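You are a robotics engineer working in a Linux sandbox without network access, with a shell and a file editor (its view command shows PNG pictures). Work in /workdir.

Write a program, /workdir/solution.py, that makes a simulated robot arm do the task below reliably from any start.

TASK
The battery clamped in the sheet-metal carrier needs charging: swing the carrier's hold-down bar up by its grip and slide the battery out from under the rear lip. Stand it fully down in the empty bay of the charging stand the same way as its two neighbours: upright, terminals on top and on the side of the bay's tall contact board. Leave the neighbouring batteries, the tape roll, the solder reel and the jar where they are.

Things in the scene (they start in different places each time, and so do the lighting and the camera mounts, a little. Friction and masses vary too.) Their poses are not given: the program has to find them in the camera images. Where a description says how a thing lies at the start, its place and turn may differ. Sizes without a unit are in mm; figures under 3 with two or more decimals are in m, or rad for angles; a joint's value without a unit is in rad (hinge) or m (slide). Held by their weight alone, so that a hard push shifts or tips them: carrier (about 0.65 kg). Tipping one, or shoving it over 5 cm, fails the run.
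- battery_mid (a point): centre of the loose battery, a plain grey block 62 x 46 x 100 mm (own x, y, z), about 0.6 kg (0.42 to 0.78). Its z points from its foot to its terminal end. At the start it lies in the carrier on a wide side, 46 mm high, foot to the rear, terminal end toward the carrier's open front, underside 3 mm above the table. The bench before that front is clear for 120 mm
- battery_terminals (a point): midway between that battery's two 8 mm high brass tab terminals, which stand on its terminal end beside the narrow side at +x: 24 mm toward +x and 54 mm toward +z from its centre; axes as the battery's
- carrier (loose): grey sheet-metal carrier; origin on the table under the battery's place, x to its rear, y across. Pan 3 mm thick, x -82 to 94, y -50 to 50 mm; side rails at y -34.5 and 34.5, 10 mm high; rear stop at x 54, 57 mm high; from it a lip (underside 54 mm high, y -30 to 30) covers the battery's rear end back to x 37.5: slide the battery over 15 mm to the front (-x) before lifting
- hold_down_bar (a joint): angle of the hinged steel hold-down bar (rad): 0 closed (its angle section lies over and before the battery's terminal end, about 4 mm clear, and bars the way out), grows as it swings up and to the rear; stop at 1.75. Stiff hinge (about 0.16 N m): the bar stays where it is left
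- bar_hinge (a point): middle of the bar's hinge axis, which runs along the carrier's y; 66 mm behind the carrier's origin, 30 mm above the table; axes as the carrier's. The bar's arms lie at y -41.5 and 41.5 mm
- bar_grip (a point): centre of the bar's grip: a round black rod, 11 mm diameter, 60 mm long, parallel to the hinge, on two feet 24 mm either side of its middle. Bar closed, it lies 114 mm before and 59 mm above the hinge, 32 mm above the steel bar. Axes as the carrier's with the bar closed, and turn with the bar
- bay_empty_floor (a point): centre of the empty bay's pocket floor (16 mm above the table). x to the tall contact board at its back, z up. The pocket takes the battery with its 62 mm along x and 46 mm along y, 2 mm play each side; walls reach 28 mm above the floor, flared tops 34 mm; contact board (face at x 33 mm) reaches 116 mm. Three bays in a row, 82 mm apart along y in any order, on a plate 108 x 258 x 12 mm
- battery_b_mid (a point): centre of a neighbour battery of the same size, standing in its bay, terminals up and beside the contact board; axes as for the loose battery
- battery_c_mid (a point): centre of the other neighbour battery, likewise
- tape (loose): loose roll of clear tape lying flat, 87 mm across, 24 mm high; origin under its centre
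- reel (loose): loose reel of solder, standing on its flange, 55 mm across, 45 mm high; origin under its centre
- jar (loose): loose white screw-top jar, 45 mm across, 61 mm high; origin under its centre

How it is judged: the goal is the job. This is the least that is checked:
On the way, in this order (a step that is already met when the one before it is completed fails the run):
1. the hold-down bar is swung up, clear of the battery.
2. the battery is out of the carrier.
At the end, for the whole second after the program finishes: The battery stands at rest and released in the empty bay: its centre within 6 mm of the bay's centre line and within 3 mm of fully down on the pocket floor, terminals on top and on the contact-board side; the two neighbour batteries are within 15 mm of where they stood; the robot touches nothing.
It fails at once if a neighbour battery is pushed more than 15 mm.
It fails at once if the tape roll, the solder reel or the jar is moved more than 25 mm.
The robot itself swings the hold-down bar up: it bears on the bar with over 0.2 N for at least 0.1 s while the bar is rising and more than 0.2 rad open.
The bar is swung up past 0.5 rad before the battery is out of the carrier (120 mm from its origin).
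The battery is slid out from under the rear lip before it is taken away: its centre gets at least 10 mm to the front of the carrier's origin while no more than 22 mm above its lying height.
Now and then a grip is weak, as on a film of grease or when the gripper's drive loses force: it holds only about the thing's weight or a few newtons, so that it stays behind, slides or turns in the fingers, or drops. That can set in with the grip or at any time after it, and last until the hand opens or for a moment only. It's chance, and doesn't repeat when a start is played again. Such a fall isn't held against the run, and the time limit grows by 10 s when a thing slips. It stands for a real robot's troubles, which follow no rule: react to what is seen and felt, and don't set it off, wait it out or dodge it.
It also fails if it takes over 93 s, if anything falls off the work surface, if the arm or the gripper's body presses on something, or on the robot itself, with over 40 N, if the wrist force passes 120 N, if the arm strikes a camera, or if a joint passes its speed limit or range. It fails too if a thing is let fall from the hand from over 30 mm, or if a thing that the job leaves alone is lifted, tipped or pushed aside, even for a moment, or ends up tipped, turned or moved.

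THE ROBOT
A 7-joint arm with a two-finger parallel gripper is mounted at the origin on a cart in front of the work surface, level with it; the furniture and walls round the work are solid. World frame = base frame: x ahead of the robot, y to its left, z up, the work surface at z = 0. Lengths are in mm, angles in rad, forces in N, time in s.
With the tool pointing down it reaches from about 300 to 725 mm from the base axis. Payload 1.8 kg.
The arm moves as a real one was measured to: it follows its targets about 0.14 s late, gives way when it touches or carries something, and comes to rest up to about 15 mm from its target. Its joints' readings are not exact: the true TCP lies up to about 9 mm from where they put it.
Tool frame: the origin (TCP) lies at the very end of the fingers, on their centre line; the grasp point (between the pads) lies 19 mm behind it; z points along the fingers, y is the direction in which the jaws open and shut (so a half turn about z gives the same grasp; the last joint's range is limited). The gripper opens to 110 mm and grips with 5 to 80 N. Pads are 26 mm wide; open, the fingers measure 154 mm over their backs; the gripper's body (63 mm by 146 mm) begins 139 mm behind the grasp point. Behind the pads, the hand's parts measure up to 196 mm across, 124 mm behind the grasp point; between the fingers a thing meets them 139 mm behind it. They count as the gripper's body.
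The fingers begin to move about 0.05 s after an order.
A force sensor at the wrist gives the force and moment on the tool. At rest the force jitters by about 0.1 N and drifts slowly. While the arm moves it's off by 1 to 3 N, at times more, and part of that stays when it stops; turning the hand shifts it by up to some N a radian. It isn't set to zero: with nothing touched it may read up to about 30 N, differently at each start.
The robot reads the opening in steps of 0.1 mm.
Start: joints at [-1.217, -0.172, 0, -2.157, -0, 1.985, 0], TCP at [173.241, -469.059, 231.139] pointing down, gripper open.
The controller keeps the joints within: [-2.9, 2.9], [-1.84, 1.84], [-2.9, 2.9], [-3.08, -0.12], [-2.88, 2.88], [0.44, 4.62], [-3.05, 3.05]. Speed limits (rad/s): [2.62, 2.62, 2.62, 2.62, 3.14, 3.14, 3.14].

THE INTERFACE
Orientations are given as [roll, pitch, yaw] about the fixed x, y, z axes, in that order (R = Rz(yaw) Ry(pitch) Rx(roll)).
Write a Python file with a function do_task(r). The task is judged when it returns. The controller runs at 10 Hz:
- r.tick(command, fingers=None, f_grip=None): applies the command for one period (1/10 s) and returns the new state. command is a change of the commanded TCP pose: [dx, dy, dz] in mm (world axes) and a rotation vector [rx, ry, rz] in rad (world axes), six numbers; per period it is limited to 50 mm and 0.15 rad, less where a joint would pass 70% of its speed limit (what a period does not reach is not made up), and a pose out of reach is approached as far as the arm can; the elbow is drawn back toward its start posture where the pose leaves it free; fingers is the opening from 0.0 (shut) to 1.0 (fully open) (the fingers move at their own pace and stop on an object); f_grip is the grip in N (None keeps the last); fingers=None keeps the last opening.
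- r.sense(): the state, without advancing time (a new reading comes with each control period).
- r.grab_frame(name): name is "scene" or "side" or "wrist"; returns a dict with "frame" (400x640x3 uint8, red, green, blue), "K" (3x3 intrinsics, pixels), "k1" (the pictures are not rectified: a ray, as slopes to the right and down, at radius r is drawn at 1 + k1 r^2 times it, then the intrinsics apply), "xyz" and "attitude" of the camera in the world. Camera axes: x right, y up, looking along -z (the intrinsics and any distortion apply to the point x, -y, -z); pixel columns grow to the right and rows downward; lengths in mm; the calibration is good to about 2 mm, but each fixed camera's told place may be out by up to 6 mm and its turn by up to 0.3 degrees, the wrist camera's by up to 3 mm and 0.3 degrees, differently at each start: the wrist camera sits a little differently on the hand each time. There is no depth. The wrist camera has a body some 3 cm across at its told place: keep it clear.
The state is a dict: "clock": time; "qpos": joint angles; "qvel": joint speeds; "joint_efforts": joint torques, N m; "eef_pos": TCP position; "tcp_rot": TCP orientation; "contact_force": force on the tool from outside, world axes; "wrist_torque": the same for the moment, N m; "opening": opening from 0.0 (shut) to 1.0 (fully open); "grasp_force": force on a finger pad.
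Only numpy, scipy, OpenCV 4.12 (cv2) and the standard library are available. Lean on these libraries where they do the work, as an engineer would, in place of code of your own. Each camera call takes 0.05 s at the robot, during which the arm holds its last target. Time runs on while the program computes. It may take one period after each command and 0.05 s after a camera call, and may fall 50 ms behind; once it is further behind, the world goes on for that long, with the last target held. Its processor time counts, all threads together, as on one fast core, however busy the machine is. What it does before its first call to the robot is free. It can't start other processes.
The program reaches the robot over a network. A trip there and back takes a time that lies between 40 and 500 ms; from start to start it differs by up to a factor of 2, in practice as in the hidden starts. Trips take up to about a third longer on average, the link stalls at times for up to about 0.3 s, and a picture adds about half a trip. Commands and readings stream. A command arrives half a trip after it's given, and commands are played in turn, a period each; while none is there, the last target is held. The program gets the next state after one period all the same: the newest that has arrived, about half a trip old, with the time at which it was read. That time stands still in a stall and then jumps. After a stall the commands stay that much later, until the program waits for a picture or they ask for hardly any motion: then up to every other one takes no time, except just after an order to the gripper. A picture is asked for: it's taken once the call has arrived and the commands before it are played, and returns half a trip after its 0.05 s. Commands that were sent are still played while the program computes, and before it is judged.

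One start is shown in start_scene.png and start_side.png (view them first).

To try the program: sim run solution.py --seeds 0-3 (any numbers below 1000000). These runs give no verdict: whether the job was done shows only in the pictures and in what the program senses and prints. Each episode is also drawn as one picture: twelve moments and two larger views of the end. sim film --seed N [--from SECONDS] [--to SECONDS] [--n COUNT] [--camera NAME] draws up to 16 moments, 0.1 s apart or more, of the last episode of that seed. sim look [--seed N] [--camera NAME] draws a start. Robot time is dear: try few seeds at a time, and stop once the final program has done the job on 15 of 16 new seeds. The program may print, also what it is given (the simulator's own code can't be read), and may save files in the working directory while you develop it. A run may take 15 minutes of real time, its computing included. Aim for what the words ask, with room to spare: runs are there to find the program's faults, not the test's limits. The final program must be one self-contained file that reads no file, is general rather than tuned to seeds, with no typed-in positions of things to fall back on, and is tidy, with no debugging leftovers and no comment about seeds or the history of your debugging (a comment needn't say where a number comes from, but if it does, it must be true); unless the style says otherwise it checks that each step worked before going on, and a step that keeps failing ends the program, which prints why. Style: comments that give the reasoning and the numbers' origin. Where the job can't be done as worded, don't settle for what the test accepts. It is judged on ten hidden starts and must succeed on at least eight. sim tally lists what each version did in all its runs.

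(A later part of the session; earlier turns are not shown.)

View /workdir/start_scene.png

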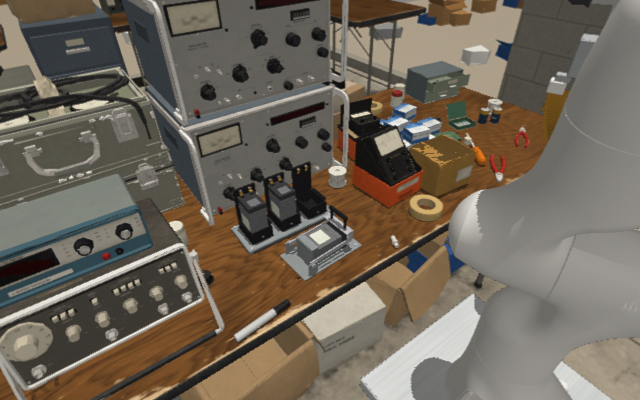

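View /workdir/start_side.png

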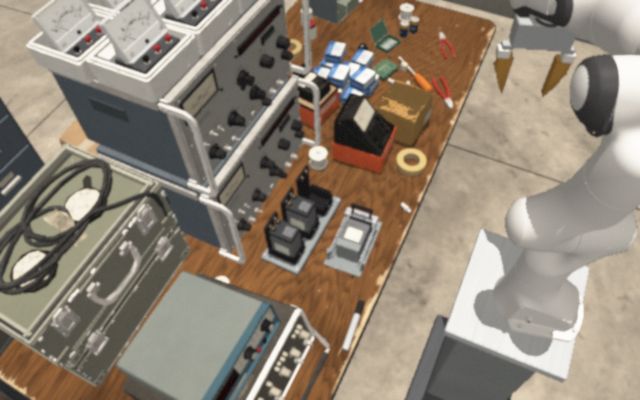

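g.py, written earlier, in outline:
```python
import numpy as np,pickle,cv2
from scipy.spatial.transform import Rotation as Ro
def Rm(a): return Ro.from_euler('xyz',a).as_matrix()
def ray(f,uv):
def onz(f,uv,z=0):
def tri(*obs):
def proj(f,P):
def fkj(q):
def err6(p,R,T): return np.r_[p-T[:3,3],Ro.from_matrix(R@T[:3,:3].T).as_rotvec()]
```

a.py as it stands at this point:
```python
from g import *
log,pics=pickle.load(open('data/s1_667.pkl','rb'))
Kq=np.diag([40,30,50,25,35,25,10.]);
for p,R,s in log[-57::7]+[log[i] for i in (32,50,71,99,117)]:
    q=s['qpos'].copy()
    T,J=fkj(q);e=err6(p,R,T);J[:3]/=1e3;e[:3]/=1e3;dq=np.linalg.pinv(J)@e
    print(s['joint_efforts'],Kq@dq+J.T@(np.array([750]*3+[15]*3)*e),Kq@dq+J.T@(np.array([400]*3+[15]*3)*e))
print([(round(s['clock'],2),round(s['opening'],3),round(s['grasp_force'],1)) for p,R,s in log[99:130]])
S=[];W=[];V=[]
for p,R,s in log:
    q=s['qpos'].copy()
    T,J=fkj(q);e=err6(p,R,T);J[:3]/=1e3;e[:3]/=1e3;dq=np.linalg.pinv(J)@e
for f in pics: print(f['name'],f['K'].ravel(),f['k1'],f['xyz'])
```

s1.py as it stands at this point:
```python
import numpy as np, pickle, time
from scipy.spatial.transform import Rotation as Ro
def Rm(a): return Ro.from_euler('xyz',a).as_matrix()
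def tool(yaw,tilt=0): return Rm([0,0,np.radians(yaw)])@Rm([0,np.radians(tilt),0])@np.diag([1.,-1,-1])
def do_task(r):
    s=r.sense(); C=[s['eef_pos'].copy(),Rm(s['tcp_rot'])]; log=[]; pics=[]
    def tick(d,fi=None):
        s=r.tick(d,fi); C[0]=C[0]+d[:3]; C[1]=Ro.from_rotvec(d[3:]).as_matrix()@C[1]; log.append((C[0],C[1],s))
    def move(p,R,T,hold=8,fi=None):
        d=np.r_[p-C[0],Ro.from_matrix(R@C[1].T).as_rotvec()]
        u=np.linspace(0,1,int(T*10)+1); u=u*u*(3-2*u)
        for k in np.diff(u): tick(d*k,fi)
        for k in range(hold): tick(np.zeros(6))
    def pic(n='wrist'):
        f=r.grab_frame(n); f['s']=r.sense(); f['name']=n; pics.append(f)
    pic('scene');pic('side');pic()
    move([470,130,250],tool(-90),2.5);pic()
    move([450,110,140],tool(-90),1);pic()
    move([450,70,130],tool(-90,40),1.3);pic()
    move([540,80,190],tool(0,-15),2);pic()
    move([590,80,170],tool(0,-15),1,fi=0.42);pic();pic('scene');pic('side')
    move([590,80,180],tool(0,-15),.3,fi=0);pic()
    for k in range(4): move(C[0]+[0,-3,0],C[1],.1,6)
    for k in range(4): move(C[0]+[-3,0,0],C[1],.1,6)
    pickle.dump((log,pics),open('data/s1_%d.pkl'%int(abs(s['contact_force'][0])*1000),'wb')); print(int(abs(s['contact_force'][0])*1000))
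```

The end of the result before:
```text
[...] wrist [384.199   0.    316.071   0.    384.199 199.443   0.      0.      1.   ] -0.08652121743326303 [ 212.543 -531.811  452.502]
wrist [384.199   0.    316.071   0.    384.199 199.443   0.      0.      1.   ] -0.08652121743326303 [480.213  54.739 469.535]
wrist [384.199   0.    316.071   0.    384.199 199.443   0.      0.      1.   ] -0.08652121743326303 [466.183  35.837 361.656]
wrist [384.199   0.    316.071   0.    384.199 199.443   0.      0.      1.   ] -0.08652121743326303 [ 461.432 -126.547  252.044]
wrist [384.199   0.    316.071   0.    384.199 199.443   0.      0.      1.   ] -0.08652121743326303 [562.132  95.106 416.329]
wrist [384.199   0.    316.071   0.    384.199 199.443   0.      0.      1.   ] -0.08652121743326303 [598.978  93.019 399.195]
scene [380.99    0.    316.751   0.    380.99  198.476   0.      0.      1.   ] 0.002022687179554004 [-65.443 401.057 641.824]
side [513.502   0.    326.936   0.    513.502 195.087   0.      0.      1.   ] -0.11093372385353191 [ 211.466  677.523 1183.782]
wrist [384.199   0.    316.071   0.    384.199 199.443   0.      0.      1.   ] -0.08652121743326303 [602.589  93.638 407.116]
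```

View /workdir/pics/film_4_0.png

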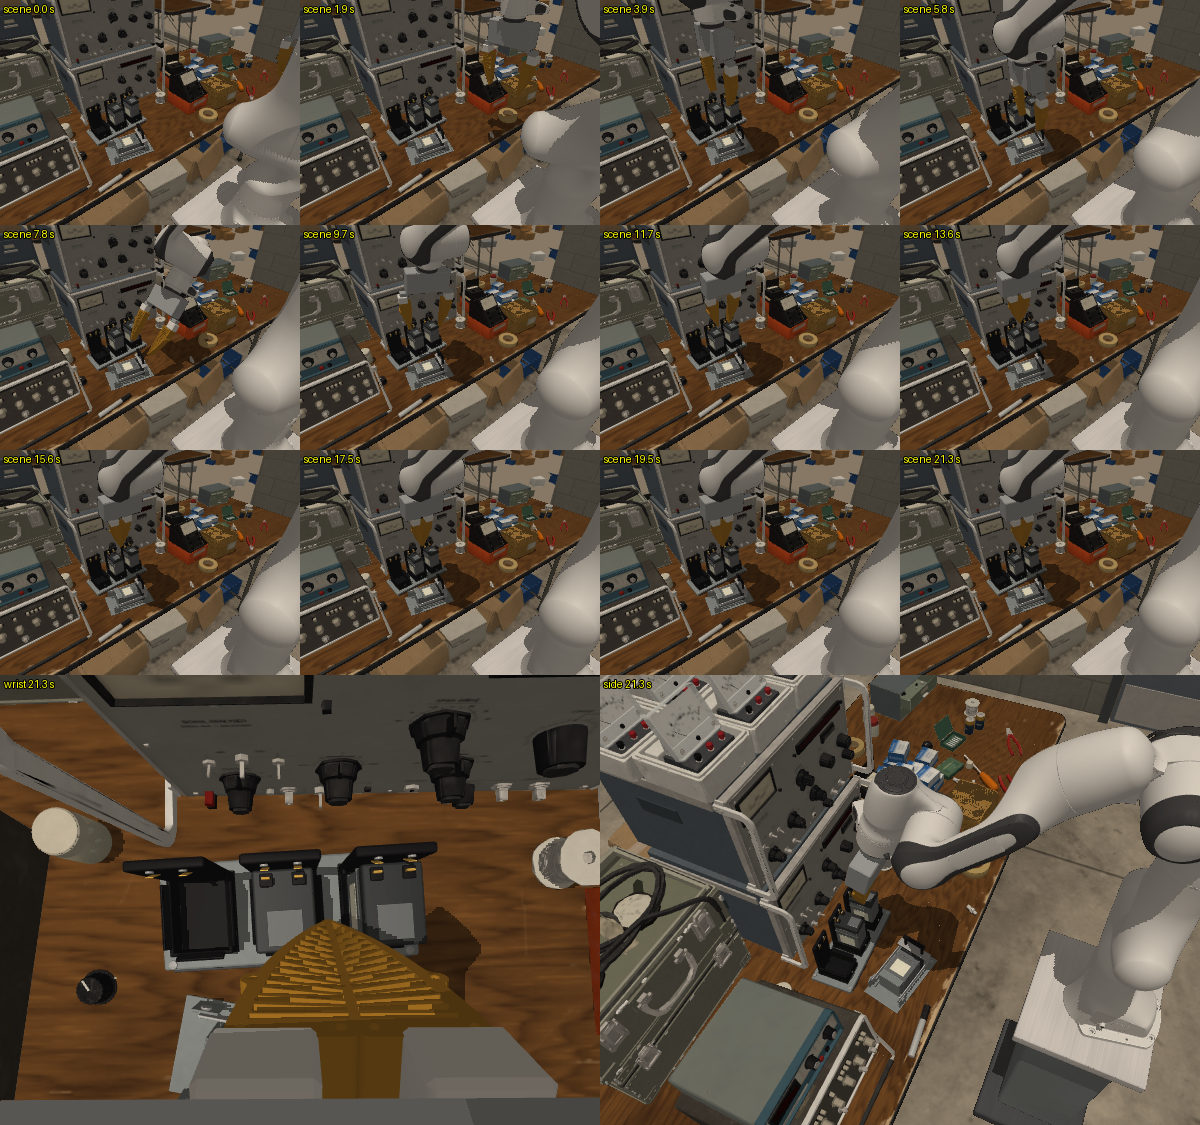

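```bash
cd /workdir; python3 - <<'E'
s=open('s1.py').read()
a=s.index("    move([470,130,250]");b=s.index("    pickle.dump")
s=s[:a]+'''    move([470,60,250],tool(-90),2.5);pic()
    for base,R in (([440,20,150],tool(-90,45)),([440,-70,160],tool(-45,-45)),([560,80,190],tool(0,-15))):
        move(base,R,2.5,12);pic()
        for d in ([-30,0,0],[30,0,0],[0,30,0],[0,-30,0],[0,0,30],[0,0,-30]): move(C[0]+d,R,1.5,6)
'''+s[b:].replace('s1_','s2_')
open('s2.py','w').write(s)
E
sim run s2.py --seeds 3; cat > a.py <<'E'
from g import *
import glob
log,pics=pickle.load(open(glob.glob('data/s2_*')[0],'rb'))
Kq=np.diag([40,30,50,25,35,25,10.]);Ts=[];V=[];EF=[];Q=[];NV=[]
for p,R,s in log:
    q=s['qpos'].copy()
    T,J=fkj(q);e=err6(p,R,T);J[:3]/=1e3;e[:3]/=1e3;dq=np.linalg.pinv(J)@e
    Jf=J.copy();Jf[:3]+=np.cross(J[3:].T,-.2413*T[:3,2]).T
    K=Kq+Jf.T@np.diag([400]*3+[15]*3)@Jf
    n=np.linalg.svd(J)[2][-1]
    t=K@(dq-.2*(s['qvel']-n*(n@s['qvel'])));t=t+K@n*(s['joint_efforts'][0]-t[0])/(K@n)[0]
    Ts.append(t);V.append(s['qvel']);EF.append(s['joint_efforts']);Q.append(q);NV.append((n@s['qvel'])*n[2]);
    if len(Q)%14==0: print(q,n,NV[-1])
Ts,V,EF,Q=map(np.array,(Ts,V,EF,Q))
plot([(f'q{j+1}',[np.clip(Ts[:,j],-2.5,2.5),np.clip(V[:,j]*20,-2.5,2.5)]) for j in range(7)],w=1900)
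plot([(f'q{j+1}',[EF[:,j],EF[:,j]-Ts[:,j]]) for j in range(7)],'n.png',w=1900)
E
python3 a.py
```

View /workdir/m.png

```text
seed 3: ran (54.34 s)
  peaks (forces smoothed over 0.04 s; joint_speed as a share of its limit): {'wrist_N': 1.19, 'joint_speed': 0.32}
  printed:
    2170
seed 3 drawn, picture: /workdir/pics/film_5_3.png
1 run
[-0.951 -0.534  0.314 -2.441  0.167  1.912  0.632] [ 0.678  0.109 -0.578 -0.013 -0.327  0.056  0.291] -0.10733068412429853
[-0.528 -0.341  0.589 -2.22   0.203  1.927  1.524] [ 0.699  0.153 -0.606 -0.012 -0.266  0.052  0.218] -0.1966115693324203
[-0.28  -0.285  0.263 -2.265  0.235  1.968  1.459] [ 0.711  0.051 -0.65  -0.01  -0.201  0.044  0.163] -0.1102619526072241
[-0.275 -0.048 -0.123 -2.358  0.678  1.9    0.817] [ 0.709 -0.005 -0.704 -0.003 -0.027  0.019  0.021] 0.0294165051715571
[-0.335 -0.001 -0.098 -2.34   0.708  1.867  0.764] [-0.707  0.     0.707  0.     0.    -0.    -0.   ] 0.03227012394277435
[-0.379 -0.012 -0.079 -2.37   0.708  1.853  0.738] [-0.708  0.001  0.706  0.001  0.007 -0.005 -0.005] 0.011452182239737187
[-0.388 -0.025 -0.066 -2.382  0.708  1.853  0.737] [-0.708  0.002  0.706  0.002  0.013 -0.01  -0.01 ] 0.008211296846346455
[-0.396 -0.002 -0.042 -2.34   0.709  1.853  0.737] [-0.707  0.     0.707  0.     0.001 -0.001 -0.001] 0.009418444466229437
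[-0.398 -0.002  0.007 -2.346  0.739  1.868  0.753] [-0.707  0.     0.707  0.     0.001 -0.001 -0.001] 0.014334925296248411
[-0.398 -0.002  0.002 -2.348  0.742  1.871  0.754] [-0.707  0.     0.707  0.     0.001 -0.001 -0.001] -0.022039901732335093
[-0.404 -0.002 -0.026 -2.344  0.741  1.871  0.754] [-0.707  0.     0.707  0.     0.001 -0.001 -0.001] 0.0016212350720218166
[-0.414 -0.008 -0.026 -2.303  0.73   1.816  0.76 ] [-0.708  0.     0.707  0.001  0.004 -0.003 -0.003] -0.0015020281228505063
[-0.414 -0.015 -0.026 -2.302  0.728  1.811  0.765] [-0.708  0.001  0.706  0.001  0.008 -0.006 -0.006] 0.0016620603427533285
[-0.414  0.013 -0.024 -2.315  0.728  1.839  0.763] [-0.706 -0.     0.708 -0.001 -0.007  0.006  0.005] -0.0006277470038856412
[-0.319 -0.345  0.199 -2.573  0.26   2.327  0.885] [ 0.657  0.041 -0.649 -0.015 -0.303  0.055  0.227] -0.07037145547752291
[-0.521 -0.747  0.765 -3.02  -0.43   2.86   1.374] [-0.187 -0.151  0.376 -0.052  0.737  0.097 -0.496] -0.022043452858781516
[-0.519 -0.748  0.735 -3.021 -0.515  2.86   1.427] [ 0.201  0.157 -0.381  0.061 -0.729 -0.118  0.492] -0.03947495636895742
[-0.189 -0.754  0.366 -3.063 -0.882  2.687  1.664] [-0.425 -0.145  0.517 -0.072  0.565  0.262 -0.372] -0.005598984621432396
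[-0.213 -0.709  0.37  -3.026 -0.955  2.694  1.722] [-0.469 -0.15   0.531 -0.07   0.523  0.282 -0.344] -0.016574930207281756
[-0.231 -0.658  0.376 -2.991 -0.991  2.697  1.756] [-0.502 -0.15   0.546 -0.067  0.488  0.286 -0.321] -0.0013894480845709387
[-0.153 -0.629  0.392 -2.963 -0.989  2.637  1.814] [-0.531 -0.154  0.562 -0.062  0.451  0.288 -0.296] -0.009330806812811863
[-0.143 -0.624  0.318 -2.962 -1.039  2.63   1.818] [-0.558 -0.13   0.576 -0.058  0.419  0.297 -0.27 ] -0.04487218399188098
[-0.143 -0.622  0.283 -2.963 -1.066  2.635  1.818] [-0.568 -0.118  0.581 -0.057  0.406  0.301 -0.259] -0.01085153498215062
[-0.092 -0.657  0.231 -2.95  -1.001  2.599  1.723] [-0.56  -0.103  0.568 -0.059  0.43   0.295 -0.28 ] 0.00043393828284012717
[-0.101 -0.646  0.246 -2.964 -1.038  2.614  1.764] [-0.564 -0.108  0.575 -0.058  0.418  0.301 -0.269] -0.0018625881996167629
[-0.118 -0.619  0.249 -2.964 -1.073  2.65   1.778] [-0.571 -0.106  0.583 -0.057  0.405  0.299 -0.258] 0.021977106151199757
[ 0.283 -0.34  -0.149 -2.591 -0.387  2.589  0.616] [ 0.625 -0.025 -0.63   0.025 -0.369 -0.077  0.263] 0.0877737957078997
[ 0.339 -0.175 -0.173 -2.368 -0.127  2.458  0.259] [ 0.692 -0.02  -0.682  0.005 -0.191 -0.015  0.137] 0.05714102641995886
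[ 0.274 -0.175 -0.103 -2.375 -0.115  2.452  0.252] [ 0.693 -0.012 -0.682  0.004 -0.189 -0.013  0.136] 0.03755575132287581
[ 0.236 -0.214 -0.062 -2.415 -0.107  2.452  0.252] [ 0.684 -0.008 -0.674  0.005 -0.227 -0.015  0.164] 0.020596204152963142
[ 0.211 -0.175 -0.047 -2.369 -0.094  2.452  0.236] [ 0.693 -0.005 -0.682  0.003 -0.188 -0.011  0.135] 0.014145487019680169
[ 0.203 -0.167 -0.011 -2.36  -0.091  2.452  0.236] [ 0.695 -0.001 -0.684  0.003 -0.18  -0.01   0.129] 0.019825402088636902
[ 0.203 -0.158  0.011 -2.351 -0.091  2.452  0.259] [ 0.697  0.002 -0.686  0.003 -0.171 -0.009  0.122] 0.0012165874046606688
[ 0.186 -0.158 -0.019 -2.351 -0.09   2.452  0.235] [ 0.697 -0.001 -0.686  0.003 -0.171 -0.009  0.122] 0.00112869874803944
[ 0.185 -0.159 -0.019 -2.324 -0.085  2.42   0.229] [ 0.699 -0.001 -0.685  0.003 -0.167 -0.009  0.12 ] 0.0015053672098316174
[ 0.183 -0.175 -0.018 -2.304 -0.082  2.385  0.225] [ 0.7   -0.002 -0.681  0.003 -0.177 -0.009  0.127] 0.0033672500243033844
[ 0.179 -0.16  -0.015 -2.34  -0.082  2.427  0.225] [ 0.698 -0.001 -0.685  0.003 -0.169 -0.009  0.121] 0.0020874610544841707
```

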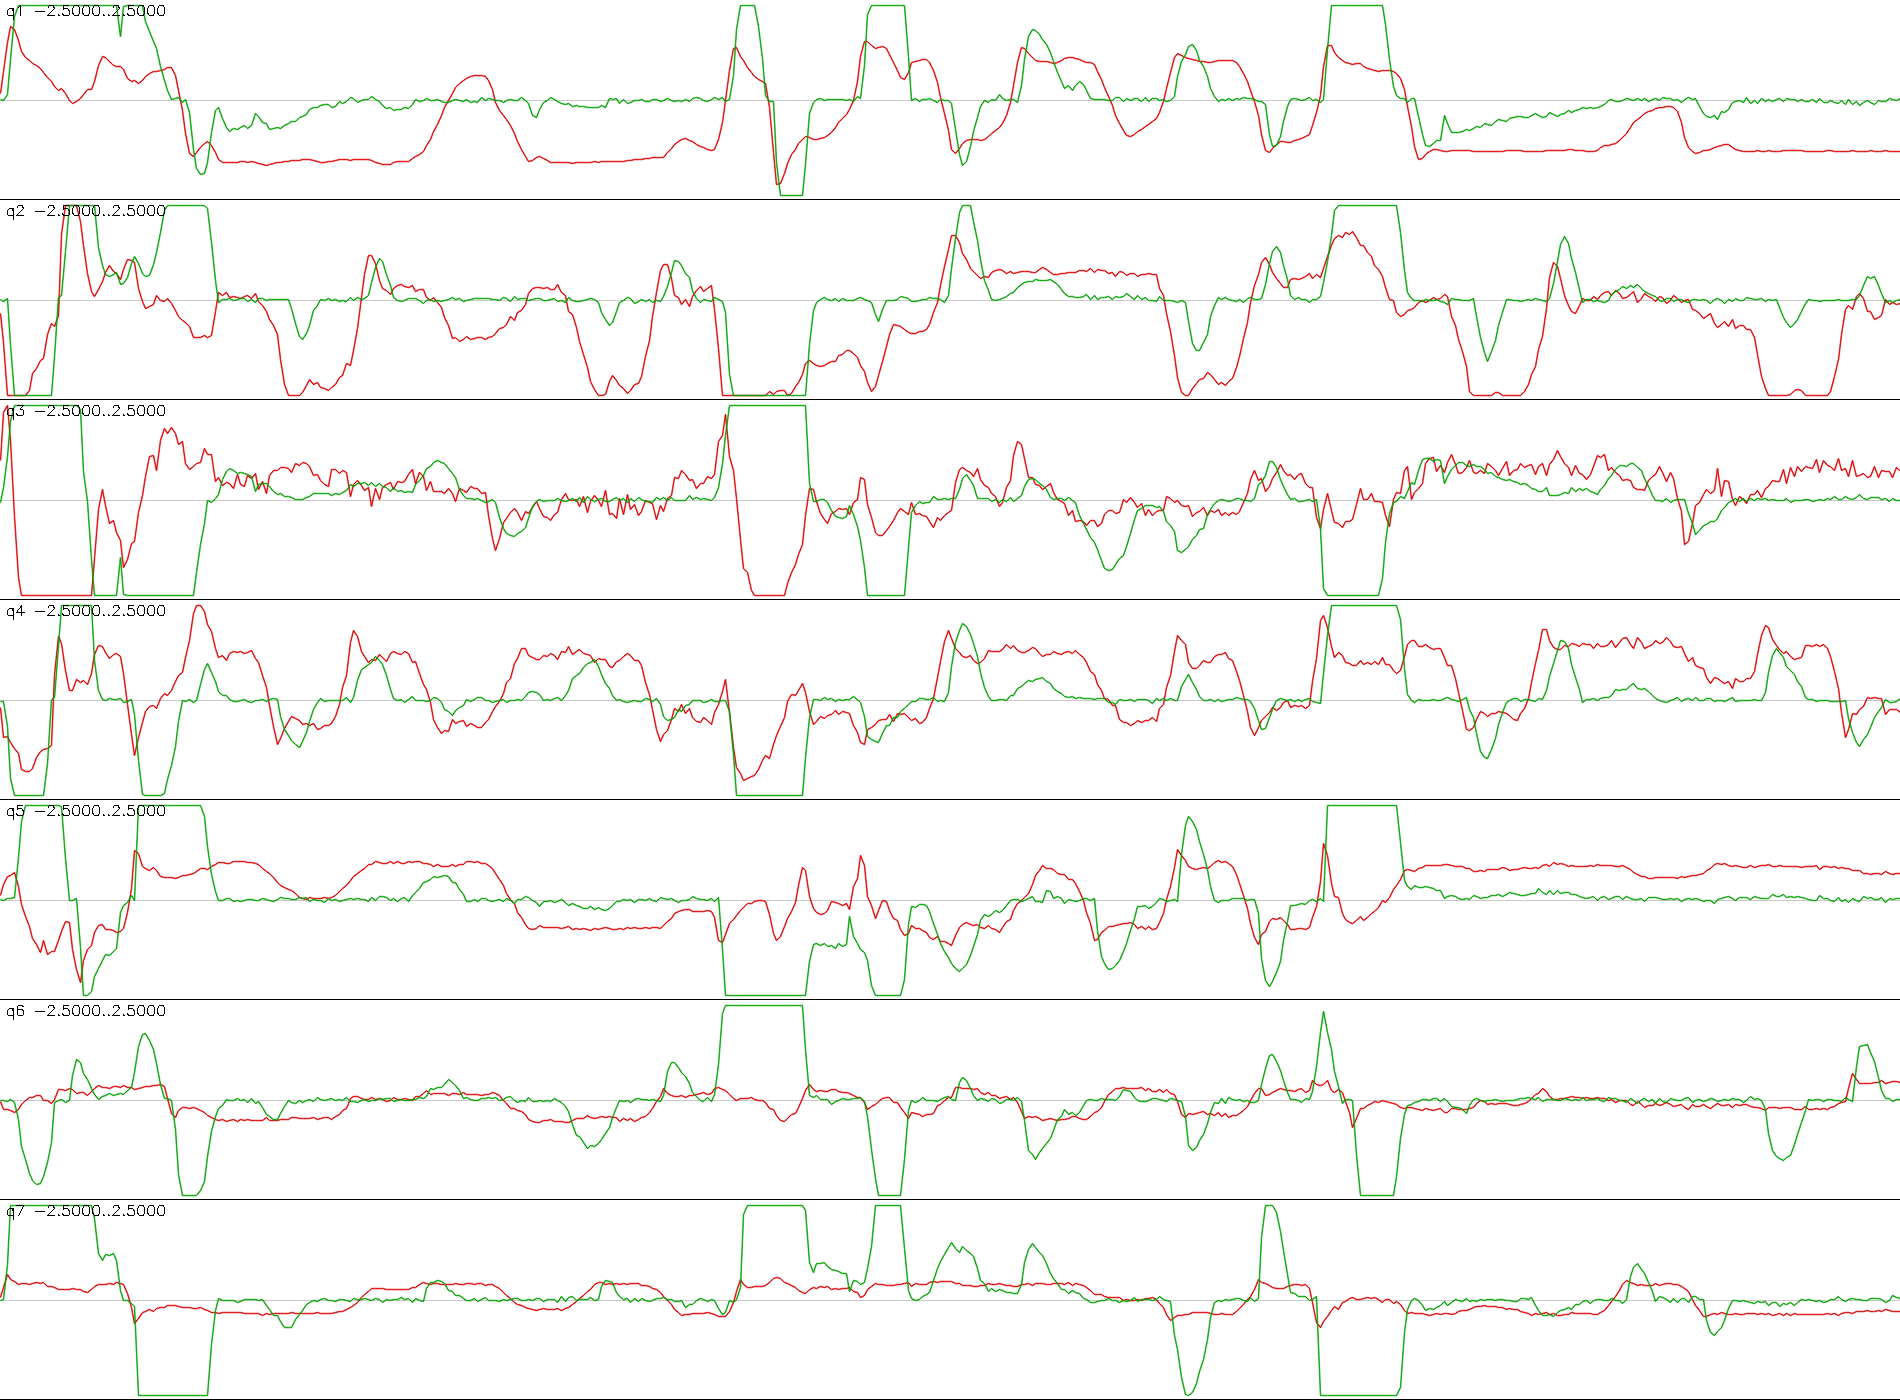

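```bash
cd /workdir; cat >> g.py <<'E'
def rectify(f,T,ur,vr,s=8,step=10):
    u,v=np.meshgrid(np.arange(ur[0],ur[1],1/s),np.arange(vr[0],vr[1],1/s))
    P=T[:3,3]+u[...,None]*T[:3,0]+v[...,None]*T[:3,1]
    m=proj(f,P).astype(np.float32);im=cv2.remap(np.ascontiguousarray(f['frame'][...,::-1]),m,None,cv2.INTER_CUBIC);o=im.copy()
    for a in range(ur[0],ur[1],step): x=int((a-ur[0])*s);cv2.line(o,(x,0),(x,9999),(255,255,0));cv2.putText(im,str(a),(x+1,10),0,.35,(0,255,0))
    for a in range(vr[0],vr[1],step): x=int((a-vr[0])*s);cv2.line(o,(0,x),(9999,x),(255,255,0));cv2.putText(im,str(a),(0,x-1),0,.35,(0,255,0))
    return cv2.addWeighted(im,.8,o,.2,0)
E
cat > a.py <<'E'
from g import *
log,pics=pickle.load(open('data/s1_2407.pkl','rb'))
sc,sd=pics[0],pics[1]
def t(n,a,b): print(n,tri((sc,(np.array(a)+.5)/2.5-.5),(sd,(np.array([b[0],b[1]-1000])+.5)/2.5-.5)))
t('meter base near front',(971,503),(929,1420));t('meter base top near front',(973,463),(936,1388));t('meter top back',(878,337),(822,1290));t('meter top ridge near',(917,331),(857,1285));t('ridge far',(985,298),(893,1230))
t('handle L top',(450,335),(540,1520));t('handle L bottom',(507,552),(586,1650));t('handleR top',(857,220),(765,1212));t('upper handle',(850,178),(748,1168))
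t('left inst corner',(420,603),(722,1770));t('left back',(345,487),(480,1688));t('left handle',(527,828),(803,1870));t('blue top',(262,422),(645,1755));t('blue front',(338,600),(678,1782))
t('knob',(665,350),(643,1403));t('knob up',(578,160),(562,1295));t('box',(1100,410),(1020,1290))
cv2.imwrite('m.png',np.vstack([cv2.resize(pics[i]['frame'][190:,:,::-1],None,fx=3,fy=3,interpolation=cv2.INTER_CUBIC) for i in (2,7,10)]))
E
python3 a.py
```

View /workdir/m.png

```text
meter base near front [ 466.836 -226.296   -2.037]
meter base top near front [ 462.638 -221.387   58.304]
meter top back [ 604.16  -216.193  150.85 ]
meter top ridge near [ 567.192 -232.455  164.53 ]
ridge far [ 559.439 -318.267  176.982]
handle L top [670.716 210.066 258.605]
handle L bottom [669.916 209.771  19.763]
handleR top [ 662.424 -219.818  252.597]
upper handle [ 689.39  -234.482  287.727]
left inst corner [442.35  328.307 194.634]
left back [687.954 327.771 141.531]
left handle [379.141 318.75    1.865]
blue top [460.499 381.368 342.919]
blue front [462.371 365.613 212.01 ]
knob [702.296  -4.524 157.994]
knob up [726.973  47.862 355.603]
box [ 420.556 -365.852   90.964]
```

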